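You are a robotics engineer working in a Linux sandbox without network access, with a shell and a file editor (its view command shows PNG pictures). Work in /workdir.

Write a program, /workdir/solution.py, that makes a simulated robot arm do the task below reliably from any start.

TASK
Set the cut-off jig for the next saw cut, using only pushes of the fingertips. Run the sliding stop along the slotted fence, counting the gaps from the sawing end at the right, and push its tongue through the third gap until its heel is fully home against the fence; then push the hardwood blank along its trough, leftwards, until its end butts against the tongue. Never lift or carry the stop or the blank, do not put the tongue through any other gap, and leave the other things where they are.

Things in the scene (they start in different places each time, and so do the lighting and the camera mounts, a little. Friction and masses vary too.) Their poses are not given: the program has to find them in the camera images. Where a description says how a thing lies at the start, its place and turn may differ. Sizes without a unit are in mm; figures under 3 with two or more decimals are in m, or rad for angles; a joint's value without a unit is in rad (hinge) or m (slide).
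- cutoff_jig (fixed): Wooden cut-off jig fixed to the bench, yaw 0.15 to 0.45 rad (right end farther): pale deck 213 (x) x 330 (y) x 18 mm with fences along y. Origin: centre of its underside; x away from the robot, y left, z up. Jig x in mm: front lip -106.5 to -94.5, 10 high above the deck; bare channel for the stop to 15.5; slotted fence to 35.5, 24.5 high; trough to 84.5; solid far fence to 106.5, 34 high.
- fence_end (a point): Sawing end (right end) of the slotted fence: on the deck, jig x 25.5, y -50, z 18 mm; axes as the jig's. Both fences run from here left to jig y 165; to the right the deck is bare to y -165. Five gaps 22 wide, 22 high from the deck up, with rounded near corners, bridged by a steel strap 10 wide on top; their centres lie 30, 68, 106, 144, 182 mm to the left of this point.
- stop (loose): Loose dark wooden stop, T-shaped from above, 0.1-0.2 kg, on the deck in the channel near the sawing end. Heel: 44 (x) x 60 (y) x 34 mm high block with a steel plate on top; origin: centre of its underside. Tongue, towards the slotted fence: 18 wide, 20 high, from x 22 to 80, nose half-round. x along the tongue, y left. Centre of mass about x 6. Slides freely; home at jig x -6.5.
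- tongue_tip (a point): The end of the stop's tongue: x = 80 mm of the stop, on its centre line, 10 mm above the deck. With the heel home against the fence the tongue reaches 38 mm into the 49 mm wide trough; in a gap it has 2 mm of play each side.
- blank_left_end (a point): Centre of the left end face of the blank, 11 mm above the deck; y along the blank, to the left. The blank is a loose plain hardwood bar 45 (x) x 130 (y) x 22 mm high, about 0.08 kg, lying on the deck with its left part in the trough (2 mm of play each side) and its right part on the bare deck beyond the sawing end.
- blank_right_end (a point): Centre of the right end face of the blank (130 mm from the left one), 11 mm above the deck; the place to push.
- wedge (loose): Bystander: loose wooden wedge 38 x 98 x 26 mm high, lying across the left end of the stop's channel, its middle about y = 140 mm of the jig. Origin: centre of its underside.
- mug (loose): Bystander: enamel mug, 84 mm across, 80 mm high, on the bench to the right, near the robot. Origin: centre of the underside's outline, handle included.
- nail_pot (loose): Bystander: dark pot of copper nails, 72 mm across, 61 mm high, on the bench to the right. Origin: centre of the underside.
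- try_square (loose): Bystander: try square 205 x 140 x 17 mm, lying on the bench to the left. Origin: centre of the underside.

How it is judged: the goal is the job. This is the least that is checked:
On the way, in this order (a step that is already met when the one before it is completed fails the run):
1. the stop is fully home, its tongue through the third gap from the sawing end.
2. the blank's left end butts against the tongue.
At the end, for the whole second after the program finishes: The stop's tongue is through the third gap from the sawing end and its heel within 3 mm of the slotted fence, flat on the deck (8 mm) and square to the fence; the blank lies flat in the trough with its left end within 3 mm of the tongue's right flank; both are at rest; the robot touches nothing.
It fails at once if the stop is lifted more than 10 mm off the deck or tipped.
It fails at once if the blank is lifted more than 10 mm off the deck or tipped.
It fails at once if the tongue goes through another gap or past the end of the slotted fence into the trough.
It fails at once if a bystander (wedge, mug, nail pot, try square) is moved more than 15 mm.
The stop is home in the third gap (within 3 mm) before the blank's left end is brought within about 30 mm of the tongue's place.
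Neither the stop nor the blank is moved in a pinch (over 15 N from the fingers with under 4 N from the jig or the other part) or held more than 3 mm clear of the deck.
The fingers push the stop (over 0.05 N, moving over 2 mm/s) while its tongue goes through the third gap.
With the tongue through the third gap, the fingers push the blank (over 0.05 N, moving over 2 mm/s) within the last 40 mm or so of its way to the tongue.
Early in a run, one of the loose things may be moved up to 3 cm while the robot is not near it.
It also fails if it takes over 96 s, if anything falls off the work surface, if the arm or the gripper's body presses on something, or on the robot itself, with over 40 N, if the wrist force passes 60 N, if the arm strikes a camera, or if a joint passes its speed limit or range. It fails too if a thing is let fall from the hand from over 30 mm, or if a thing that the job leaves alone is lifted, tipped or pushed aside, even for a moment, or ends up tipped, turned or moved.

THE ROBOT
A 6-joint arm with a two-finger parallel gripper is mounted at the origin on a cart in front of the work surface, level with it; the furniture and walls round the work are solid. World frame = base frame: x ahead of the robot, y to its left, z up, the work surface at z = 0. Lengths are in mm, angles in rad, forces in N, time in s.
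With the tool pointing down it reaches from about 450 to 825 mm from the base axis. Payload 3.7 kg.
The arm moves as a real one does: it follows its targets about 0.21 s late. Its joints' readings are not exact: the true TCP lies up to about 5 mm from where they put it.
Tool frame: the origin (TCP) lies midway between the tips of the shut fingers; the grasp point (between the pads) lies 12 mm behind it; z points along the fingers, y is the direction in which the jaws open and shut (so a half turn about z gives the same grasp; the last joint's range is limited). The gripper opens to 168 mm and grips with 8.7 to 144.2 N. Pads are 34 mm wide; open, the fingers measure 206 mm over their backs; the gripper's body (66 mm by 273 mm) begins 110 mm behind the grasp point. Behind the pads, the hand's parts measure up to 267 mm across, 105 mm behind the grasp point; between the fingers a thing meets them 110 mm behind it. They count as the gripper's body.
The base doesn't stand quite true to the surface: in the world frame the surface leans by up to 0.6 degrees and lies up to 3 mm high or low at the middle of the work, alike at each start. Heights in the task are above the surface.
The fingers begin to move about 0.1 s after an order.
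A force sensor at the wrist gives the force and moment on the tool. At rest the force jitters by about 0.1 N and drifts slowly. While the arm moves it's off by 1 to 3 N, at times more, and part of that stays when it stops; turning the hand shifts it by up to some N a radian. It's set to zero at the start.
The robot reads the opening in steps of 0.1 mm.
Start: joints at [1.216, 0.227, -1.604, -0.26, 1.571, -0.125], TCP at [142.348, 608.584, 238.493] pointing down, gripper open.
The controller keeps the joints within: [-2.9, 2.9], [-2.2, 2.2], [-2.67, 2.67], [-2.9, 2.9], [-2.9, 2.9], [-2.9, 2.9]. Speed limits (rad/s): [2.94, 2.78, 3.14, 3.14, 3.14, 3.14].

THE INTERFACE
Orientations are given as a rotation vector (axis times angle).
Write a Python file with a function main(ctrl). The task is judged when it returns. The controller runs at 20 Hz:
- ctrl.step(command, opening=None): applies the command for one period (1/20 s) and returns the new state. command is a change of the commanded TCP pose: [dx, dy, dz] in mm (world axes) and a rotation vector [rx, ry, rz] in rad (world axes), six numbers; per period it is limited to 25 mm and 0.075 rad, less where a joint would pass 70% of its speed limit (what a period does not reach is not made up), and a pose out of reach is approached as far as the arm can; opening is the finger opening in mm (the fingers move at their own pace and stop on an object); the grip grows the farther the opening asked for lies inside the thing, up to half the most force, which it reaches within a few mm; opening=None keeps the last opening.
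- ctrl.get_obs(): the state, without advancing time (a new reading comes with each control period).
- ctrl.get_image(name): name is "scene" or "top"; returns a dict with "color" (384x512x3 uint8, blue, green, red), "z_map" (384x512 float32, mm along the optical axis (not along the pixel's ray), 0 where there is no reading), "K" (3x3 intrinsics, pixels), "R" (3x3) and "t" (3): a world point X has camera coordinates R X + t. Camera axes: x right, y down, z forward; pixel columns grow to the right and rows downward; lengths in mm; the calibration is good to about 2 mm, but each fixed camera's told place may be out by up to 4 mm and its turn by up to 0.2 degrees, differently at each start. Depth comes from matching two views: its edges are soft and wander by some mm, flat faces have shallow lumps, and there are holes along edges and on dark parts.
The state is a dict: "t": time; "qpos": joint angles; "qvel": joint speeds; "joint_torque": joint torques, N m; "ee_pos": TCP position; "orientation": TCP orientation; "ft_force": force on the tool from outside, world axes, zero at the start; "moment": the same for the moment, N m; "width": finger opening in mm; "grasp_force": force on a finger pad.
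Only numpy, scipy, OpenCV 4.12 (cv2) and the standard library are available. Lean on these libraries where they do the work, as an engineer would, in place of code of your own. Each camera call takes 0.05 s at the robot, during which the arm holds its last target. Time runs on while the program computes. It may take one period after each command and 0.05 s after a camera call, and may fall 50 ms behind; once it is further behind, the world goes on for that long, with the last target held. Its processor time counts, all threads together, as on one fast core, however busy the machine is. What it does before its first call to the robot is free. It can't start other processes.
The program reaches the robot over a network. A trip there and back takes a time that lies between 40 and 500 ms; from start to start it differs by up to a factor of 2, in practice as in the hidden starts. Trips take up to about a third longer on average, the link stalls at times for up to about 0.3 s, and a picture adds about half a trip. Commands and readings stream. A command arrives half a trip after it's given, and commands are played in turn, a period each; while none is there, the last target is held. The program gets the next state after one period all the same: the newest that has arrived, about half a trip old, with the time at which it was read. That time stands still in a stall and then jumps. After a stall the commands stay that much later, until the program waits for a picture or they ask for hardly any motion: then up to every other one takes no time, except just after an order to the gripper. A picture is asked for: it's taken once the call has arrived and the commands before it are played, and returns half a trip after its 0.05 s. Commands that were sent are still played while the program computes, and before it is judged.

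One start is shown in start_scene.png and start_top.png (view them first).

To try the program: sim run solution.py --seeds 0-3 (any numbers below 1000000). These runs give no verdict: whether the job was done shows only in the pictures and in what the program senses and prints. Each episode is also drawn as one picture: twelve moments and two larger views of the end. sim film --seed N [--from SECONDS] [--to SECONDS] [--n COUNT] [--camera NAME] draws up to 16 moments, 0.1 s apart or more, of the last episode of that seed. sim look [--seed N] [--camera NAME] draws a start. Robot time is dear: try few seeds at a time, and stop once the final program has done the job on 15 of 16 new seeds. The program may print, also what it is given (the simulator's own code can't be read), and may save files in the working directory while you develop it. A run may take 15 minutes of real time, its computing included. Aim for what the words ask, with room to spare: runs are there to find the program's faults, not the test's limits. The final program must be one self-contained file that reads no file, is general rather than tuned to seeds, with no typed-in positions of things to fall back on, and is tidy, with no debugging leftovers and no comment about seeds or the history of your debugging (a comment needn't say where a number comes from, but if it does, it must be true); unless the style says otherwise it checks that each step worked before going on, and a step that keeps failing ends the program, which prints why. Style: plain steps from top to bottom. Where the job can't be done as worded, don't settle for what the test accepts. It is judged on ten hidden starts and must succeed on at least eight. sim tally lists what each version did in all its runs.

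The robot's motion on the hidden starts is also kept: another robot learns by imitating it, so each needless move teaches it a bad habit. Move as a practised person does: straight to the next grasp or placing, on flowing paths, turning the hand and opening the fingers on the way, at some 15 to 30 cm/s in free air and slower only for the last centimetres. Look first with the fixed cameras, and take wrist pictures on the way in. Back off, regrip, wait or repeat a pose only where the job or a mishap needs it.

View /workdir/start_scene.png

View /workdir/start_top.png

```bash
cd /workdir; ls -la; sim --help; sim run --help; sim film --help; sim look --help; nproc; python3 -c "import matplotlib; print(matplotlib.__version__)"
```

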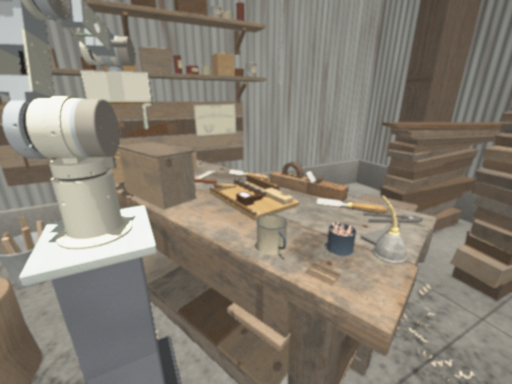

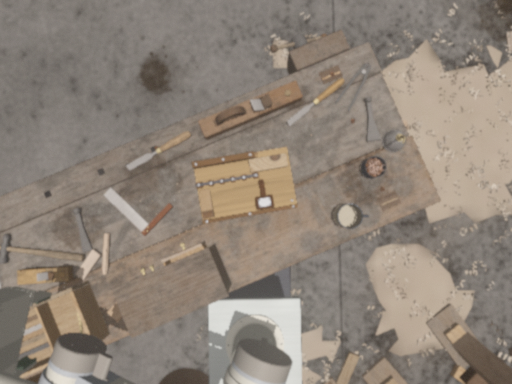

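```text
total 544
drwxr-xr-x  3 agent agent   4096 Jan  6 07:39 .
drwxr-xr-x 23 root  root    4096 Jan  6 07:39 ..
drwxr-xr-x  2 agent agent   4096 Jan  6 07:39 pics
-rw-r--r--  1 agent agent 265113 Jan  1  1970 start_scene.png
-rw-r--r--  1 agent agent 275394 Jan  1  1970 start_top.png
usage: sim [-h] {run,look,film,tally} ...

positional arguments:
  {run,look,film,tally}

options:
  -h, --help            show this help message and exit
usage: sim run [-h] [--seeds SEEDS] [--film] program

positional arguments:
  program

options:
  -h, --help     show this help message and exit
  --seeds SEEDS
  --film
usage: sim film [-h] [--seed SEED] [--from START] [--to STOP] [--n N]
                [--camera CAMERA]

options:
  -h, --help       show this help message and exit
  --seed SEED
  --from START
  --to STOP
  --n N
  --camera CAMERA
usage: sim look [-h] [--seed SEED] [--camera CAMERA]

options:
  -h, --help       show this help message and exit
  --seed SEED
  --camera CAMERA
4
Traceback (most recent call last):
  File "<string>", line 1, in <module>
    import matplotlib; print(matplotlib.__version__)
    ^^^^^^^^^^^^^^^^^
ModuleNotFoundError: No module named 'matplotlib'
```

```bash
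cd /workdir; mkdir -p dev; cat > dev/grab.py <<'E'
import numpy as np, pickle, time, os
def main(ctrl):
    o=ctrl.get_obs(); print(o)
    d={'obs':o}
    for k in range(3):
        for n in ('top','scene'):
            d[n+str(k)]=ctrl.get_image(n); print(ctrl.get_obs()['t'])
    i=0
    while os.path.exists('/workdir/dev/g%d.pkl'%i): i+=1
    pickle.dump(d,open('/workdir/dev/g%d.pkl'%i,'wb'))
    for n in ('top0','scene0'): print(d[n]['K'],d[n]['R'],d[n]['t'],-d[n]['R'].T@d[n]['t'])
E
sim run dev/grab.py --seeds 0-3; ls dev pics
```

```text
seed 0: ran (4.39 s)
  peaks (forces smoothed over 0.04 s; joint_speed as a share of its limit): {'wrist_N': 0.04, 'joint_speed': 0.0}
  printed:
    {'t': 0.0, 'qpos': array([ 1.21589177,  0.22723526, -1.60423022, -0.25952595,  1.57079736,
           -0.12510635]), 'qvel': array([ 0.00171875, -0.00086791, -0.00334926, -0.00218113, -0.00284874,
           -0.00016825]), 'joint_torque': array([ 4.59671808e-01, -4.51765993e+01,  3.68915767e+01, -8.75283898e+00,
            1.76037705e-02,  4.46382955e-03]), 'ee_pos': array([142.28259334, 608.38931836, 237.97347244]), 'orientation': array([ 2.46101022e+00,  1.95174549e+00, -1.53576426e-03]), 'ft_force': array([0., 0., 0.]), 'moment': array([-4.58963862e-05, -6.45776816e-04,  3.90637112e-04]), 'grasp_force': 0.0, 'width': 168.046}
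    0.35
    0.9
    1.3833
    1.9083
    2.3917
    2.95
    [[389.83476099   0.         261.28282756]
     [  0.         389.83476099 191.98863016]
     [  0.           0.           1.        ]] [[ 0.00410692 -0.99999103 -0.00103949]
     [-0.99759696 -0.00402519 -0.06916719]
     [ 0.06916238  0.00132105 -0.99760454]] [  -8.44383662  545.10211531 1327.33404351] [ 452.02530522   -8.00309695 1361.84887246]
    [[254.79260575   0.         257.08929427]
     [  0.         254.79260575 191.23985585]
     [  0.           0.           1.        ]] [[ 0.89335901 -0.44884242 -0.02121674]
     [-0.16391133 -0.28155194 -0.94544253]
     [ 0.4183811   0.84809727 -0.32509733]] [-478.31472542  122.58980099  798.10081745] [ 113.49033103 -857.03966926  365.21377405]
seed 1: ran (4.13 s)
  peaks (forces smoothed over 0.04 s; joint_speed as a share of its limit): {'wrist_N': 0.04, 'joint_speed': 0.0}
  printed:
    {'t': 0.0, 'qpos': array([ 1.21589479,  0.22723802, -1.60423443, -0.25952895,  1.57079821,
           -0.12509837]), 'qvel': array([-0.00065865,  0.00080799, -0.0028422 , -0.00089338,  0.00376684,
            0.00283149]), 'joint_torque': array([ 4.62075648e-01, -4.51911353e+01,  3.68970631e+01, -8.75119276e+00,
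            2.98532028e-02,  1.03525795e-02]), 'ee_pos': array([142.28018487, 608.38896939, 237.97015782]), 'orientation': array([ 2.46101401e+00,  1.95173855e+00, -1.54178149e-03]), 'ft_force': array([0., 0., 0.]), 'moment': array([0.00748492, 0.00498966, 0.0028204 ]), 'grasp_force': 0.0, 'width': 168.046}
    0.3083
    0.775
    1.2667
    1.7167
    2.2167
    2.6833
    [[389.83476099   0.         261.28282756]
     [  0.         389.83476099 191.98863016]
     [  0.           0.           1.        ]] [[-0.0194415  -0.99980197  0.0042493 ]
     [-0.99882369  0.01923329 -0.04451195]
     [ 0.04442141 -0.00510968 -0.99899981]] [ -16.37908743  514.63280461 1337.30503521] [ 454.30403234  -19.44072252 1358.94439172]
    [[254.79260575   0.         257.08929427]
     [  0.         254.79260575 191.23985585]
     [  0.           0.           1.        ]] [[ 0.89028478 -0.45537188  0.00542678]
     [-0.14561392 -0.29593608 -0.94404366]
     [ 0.43149692  0.83967749 -0.32977587]] [-498.8032727   119.67855351  771.1628258 ] [ 128.74944435 -839.25184947  369.99956577]
seed 2: ran (3.26 s)
  peaks (forces smoothed over 0.04 s; joint_speed as a share of its limit): {'wrist_N': 0.04, 'joint_speed': 0.0}
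  printed:
    {'t': 0.0, 'qpos': array([ 1.21589885,  0.22723812, -1.60423249, -0.25952623,  1.57079493,
           -0.12509595]), 'qvel': array([-0.00108737, -0.00133847,  0.00227979,  0.00049011,  0.002101  ,
           -0.00269617]), 'joint_torque': array([ 4.59711630e-01, -4.52009066e+01,  3.68911435e+01, -8.75305996e+00,
            1.86096133e-02, -7.95516949e-03]), 'ee_pos': array([142.27864793, 608.38910572, 237.97052493]), 'orientation': array([ 2.46100985e+00,  1.95173854e+00, -1.54029054e-03]), 'ft_force': array([0., 0., 0.]), 'moment': array([-0.0001149,  0.0010874,  0.00082  ]), 'grasp_force': 0.0, 'width': 168.046}
    0.225
    0.525
    0.875
    1.1917
    1.5417
    1.8667
    [[389.83476099   0.         261.28282756]
     [  0.         389.83476099 191.98863016]
     [  0.           0.           1.        ]] [[-0.02905569 -0.99955293 -0.00704979]
     [-0.99741101  0.02945611 -0.06560192]
     [ 0.06578025  0.00512543 -0.99782097]] [  -3.56041677  529.07578155 1353.67136097] [ 438.5577188   -26.08148715 1385.4049574 ]
    [[254.79260575   0.         257.08929427]
     [  0.         254.79260575 191.23985585]
     [  0.           0.           1.        ]] [[ 0.89400876 -0.44784861  0.01341518]
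     [-0.13984242 -0.30735293 -0.94126419]
     [ 0.42566706  0.83962242 -0.33740444]] [-487.50330144  104.95664149  801.44481761] [ 109.3609555  -858.97997858  375.7429161 ]
seed 3: ran (3.12 s)
  peaks (forces smoothed over 0.04 s; joint_speed as a share of its limit): {'wrist_N': 0.04, 'joint_speed': 0.0}
  printed:
    {'t': 0.0, 'qpos': array([ 1.21589592,  0.22723758, -1.6042355 , -0.25952657,  1.57080227,
           -0.12509996]), 'qvel': array([-0.00165355,  0.00191968,  0.0004698 ,  0.00117447, -0.0006613 ,
           -0.00188883]), 'joint_torque': array([ 4.50433787e-01, -4.52173233e+01,  3.68886462e+01, -8.74062359e+00,
            2.38405438e-02, -1.55987453e-03]), 'ee_pos': array([142.27790497, 608.38850295, 237.96929952]), 'orientation': array([ 2.46101285e+00,  1.95174309e+00, -1.54913431e-03]), 'ft_force': array([0., 0., 0.]), 'moment': array([-0.00589246,  0.00092292,  0.00449197]), 'grasp_force': 0.0, 'width': 168.046}
    0.2167
    0.5167
    0.7917
    1.125
    1.4333
    1.7333
    [[389.83476099   0.         261.28282756]
     [  0.         389.83476099 191.98863016]
     [  0.           0.           1.        ]] [[-0.01254025 -0.99989668 -0.00702593]
     [-0.99855018  0.01289059 -0.05226255]
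     [ 0.05234772  0.00636036 -0.99860866]] [ -11.22037538  525.9405009  1355.37466828] [ 454.08650367  -26.61956975 1380.89704338]
    [[254.79260575   0.         257.08929427]
     [  0.         254.79260575 191.23985585]
     [  0.           0.           1.        ]] [[ 0.90360362 -0.42713809  0.03245845]
     [-0.1122597  -0.30924397 -0.94433359]
     [ 0.41339843  0.84965947 -0.32738437]] [-481.27251904  109.93395698  795.84066492] [ 118.22146269 -847.76696923  379.98148384]
4 run
dev:
g0.pkl
g1.pkl
g2.pkl
g3.pkl
grab.py

pics:
```

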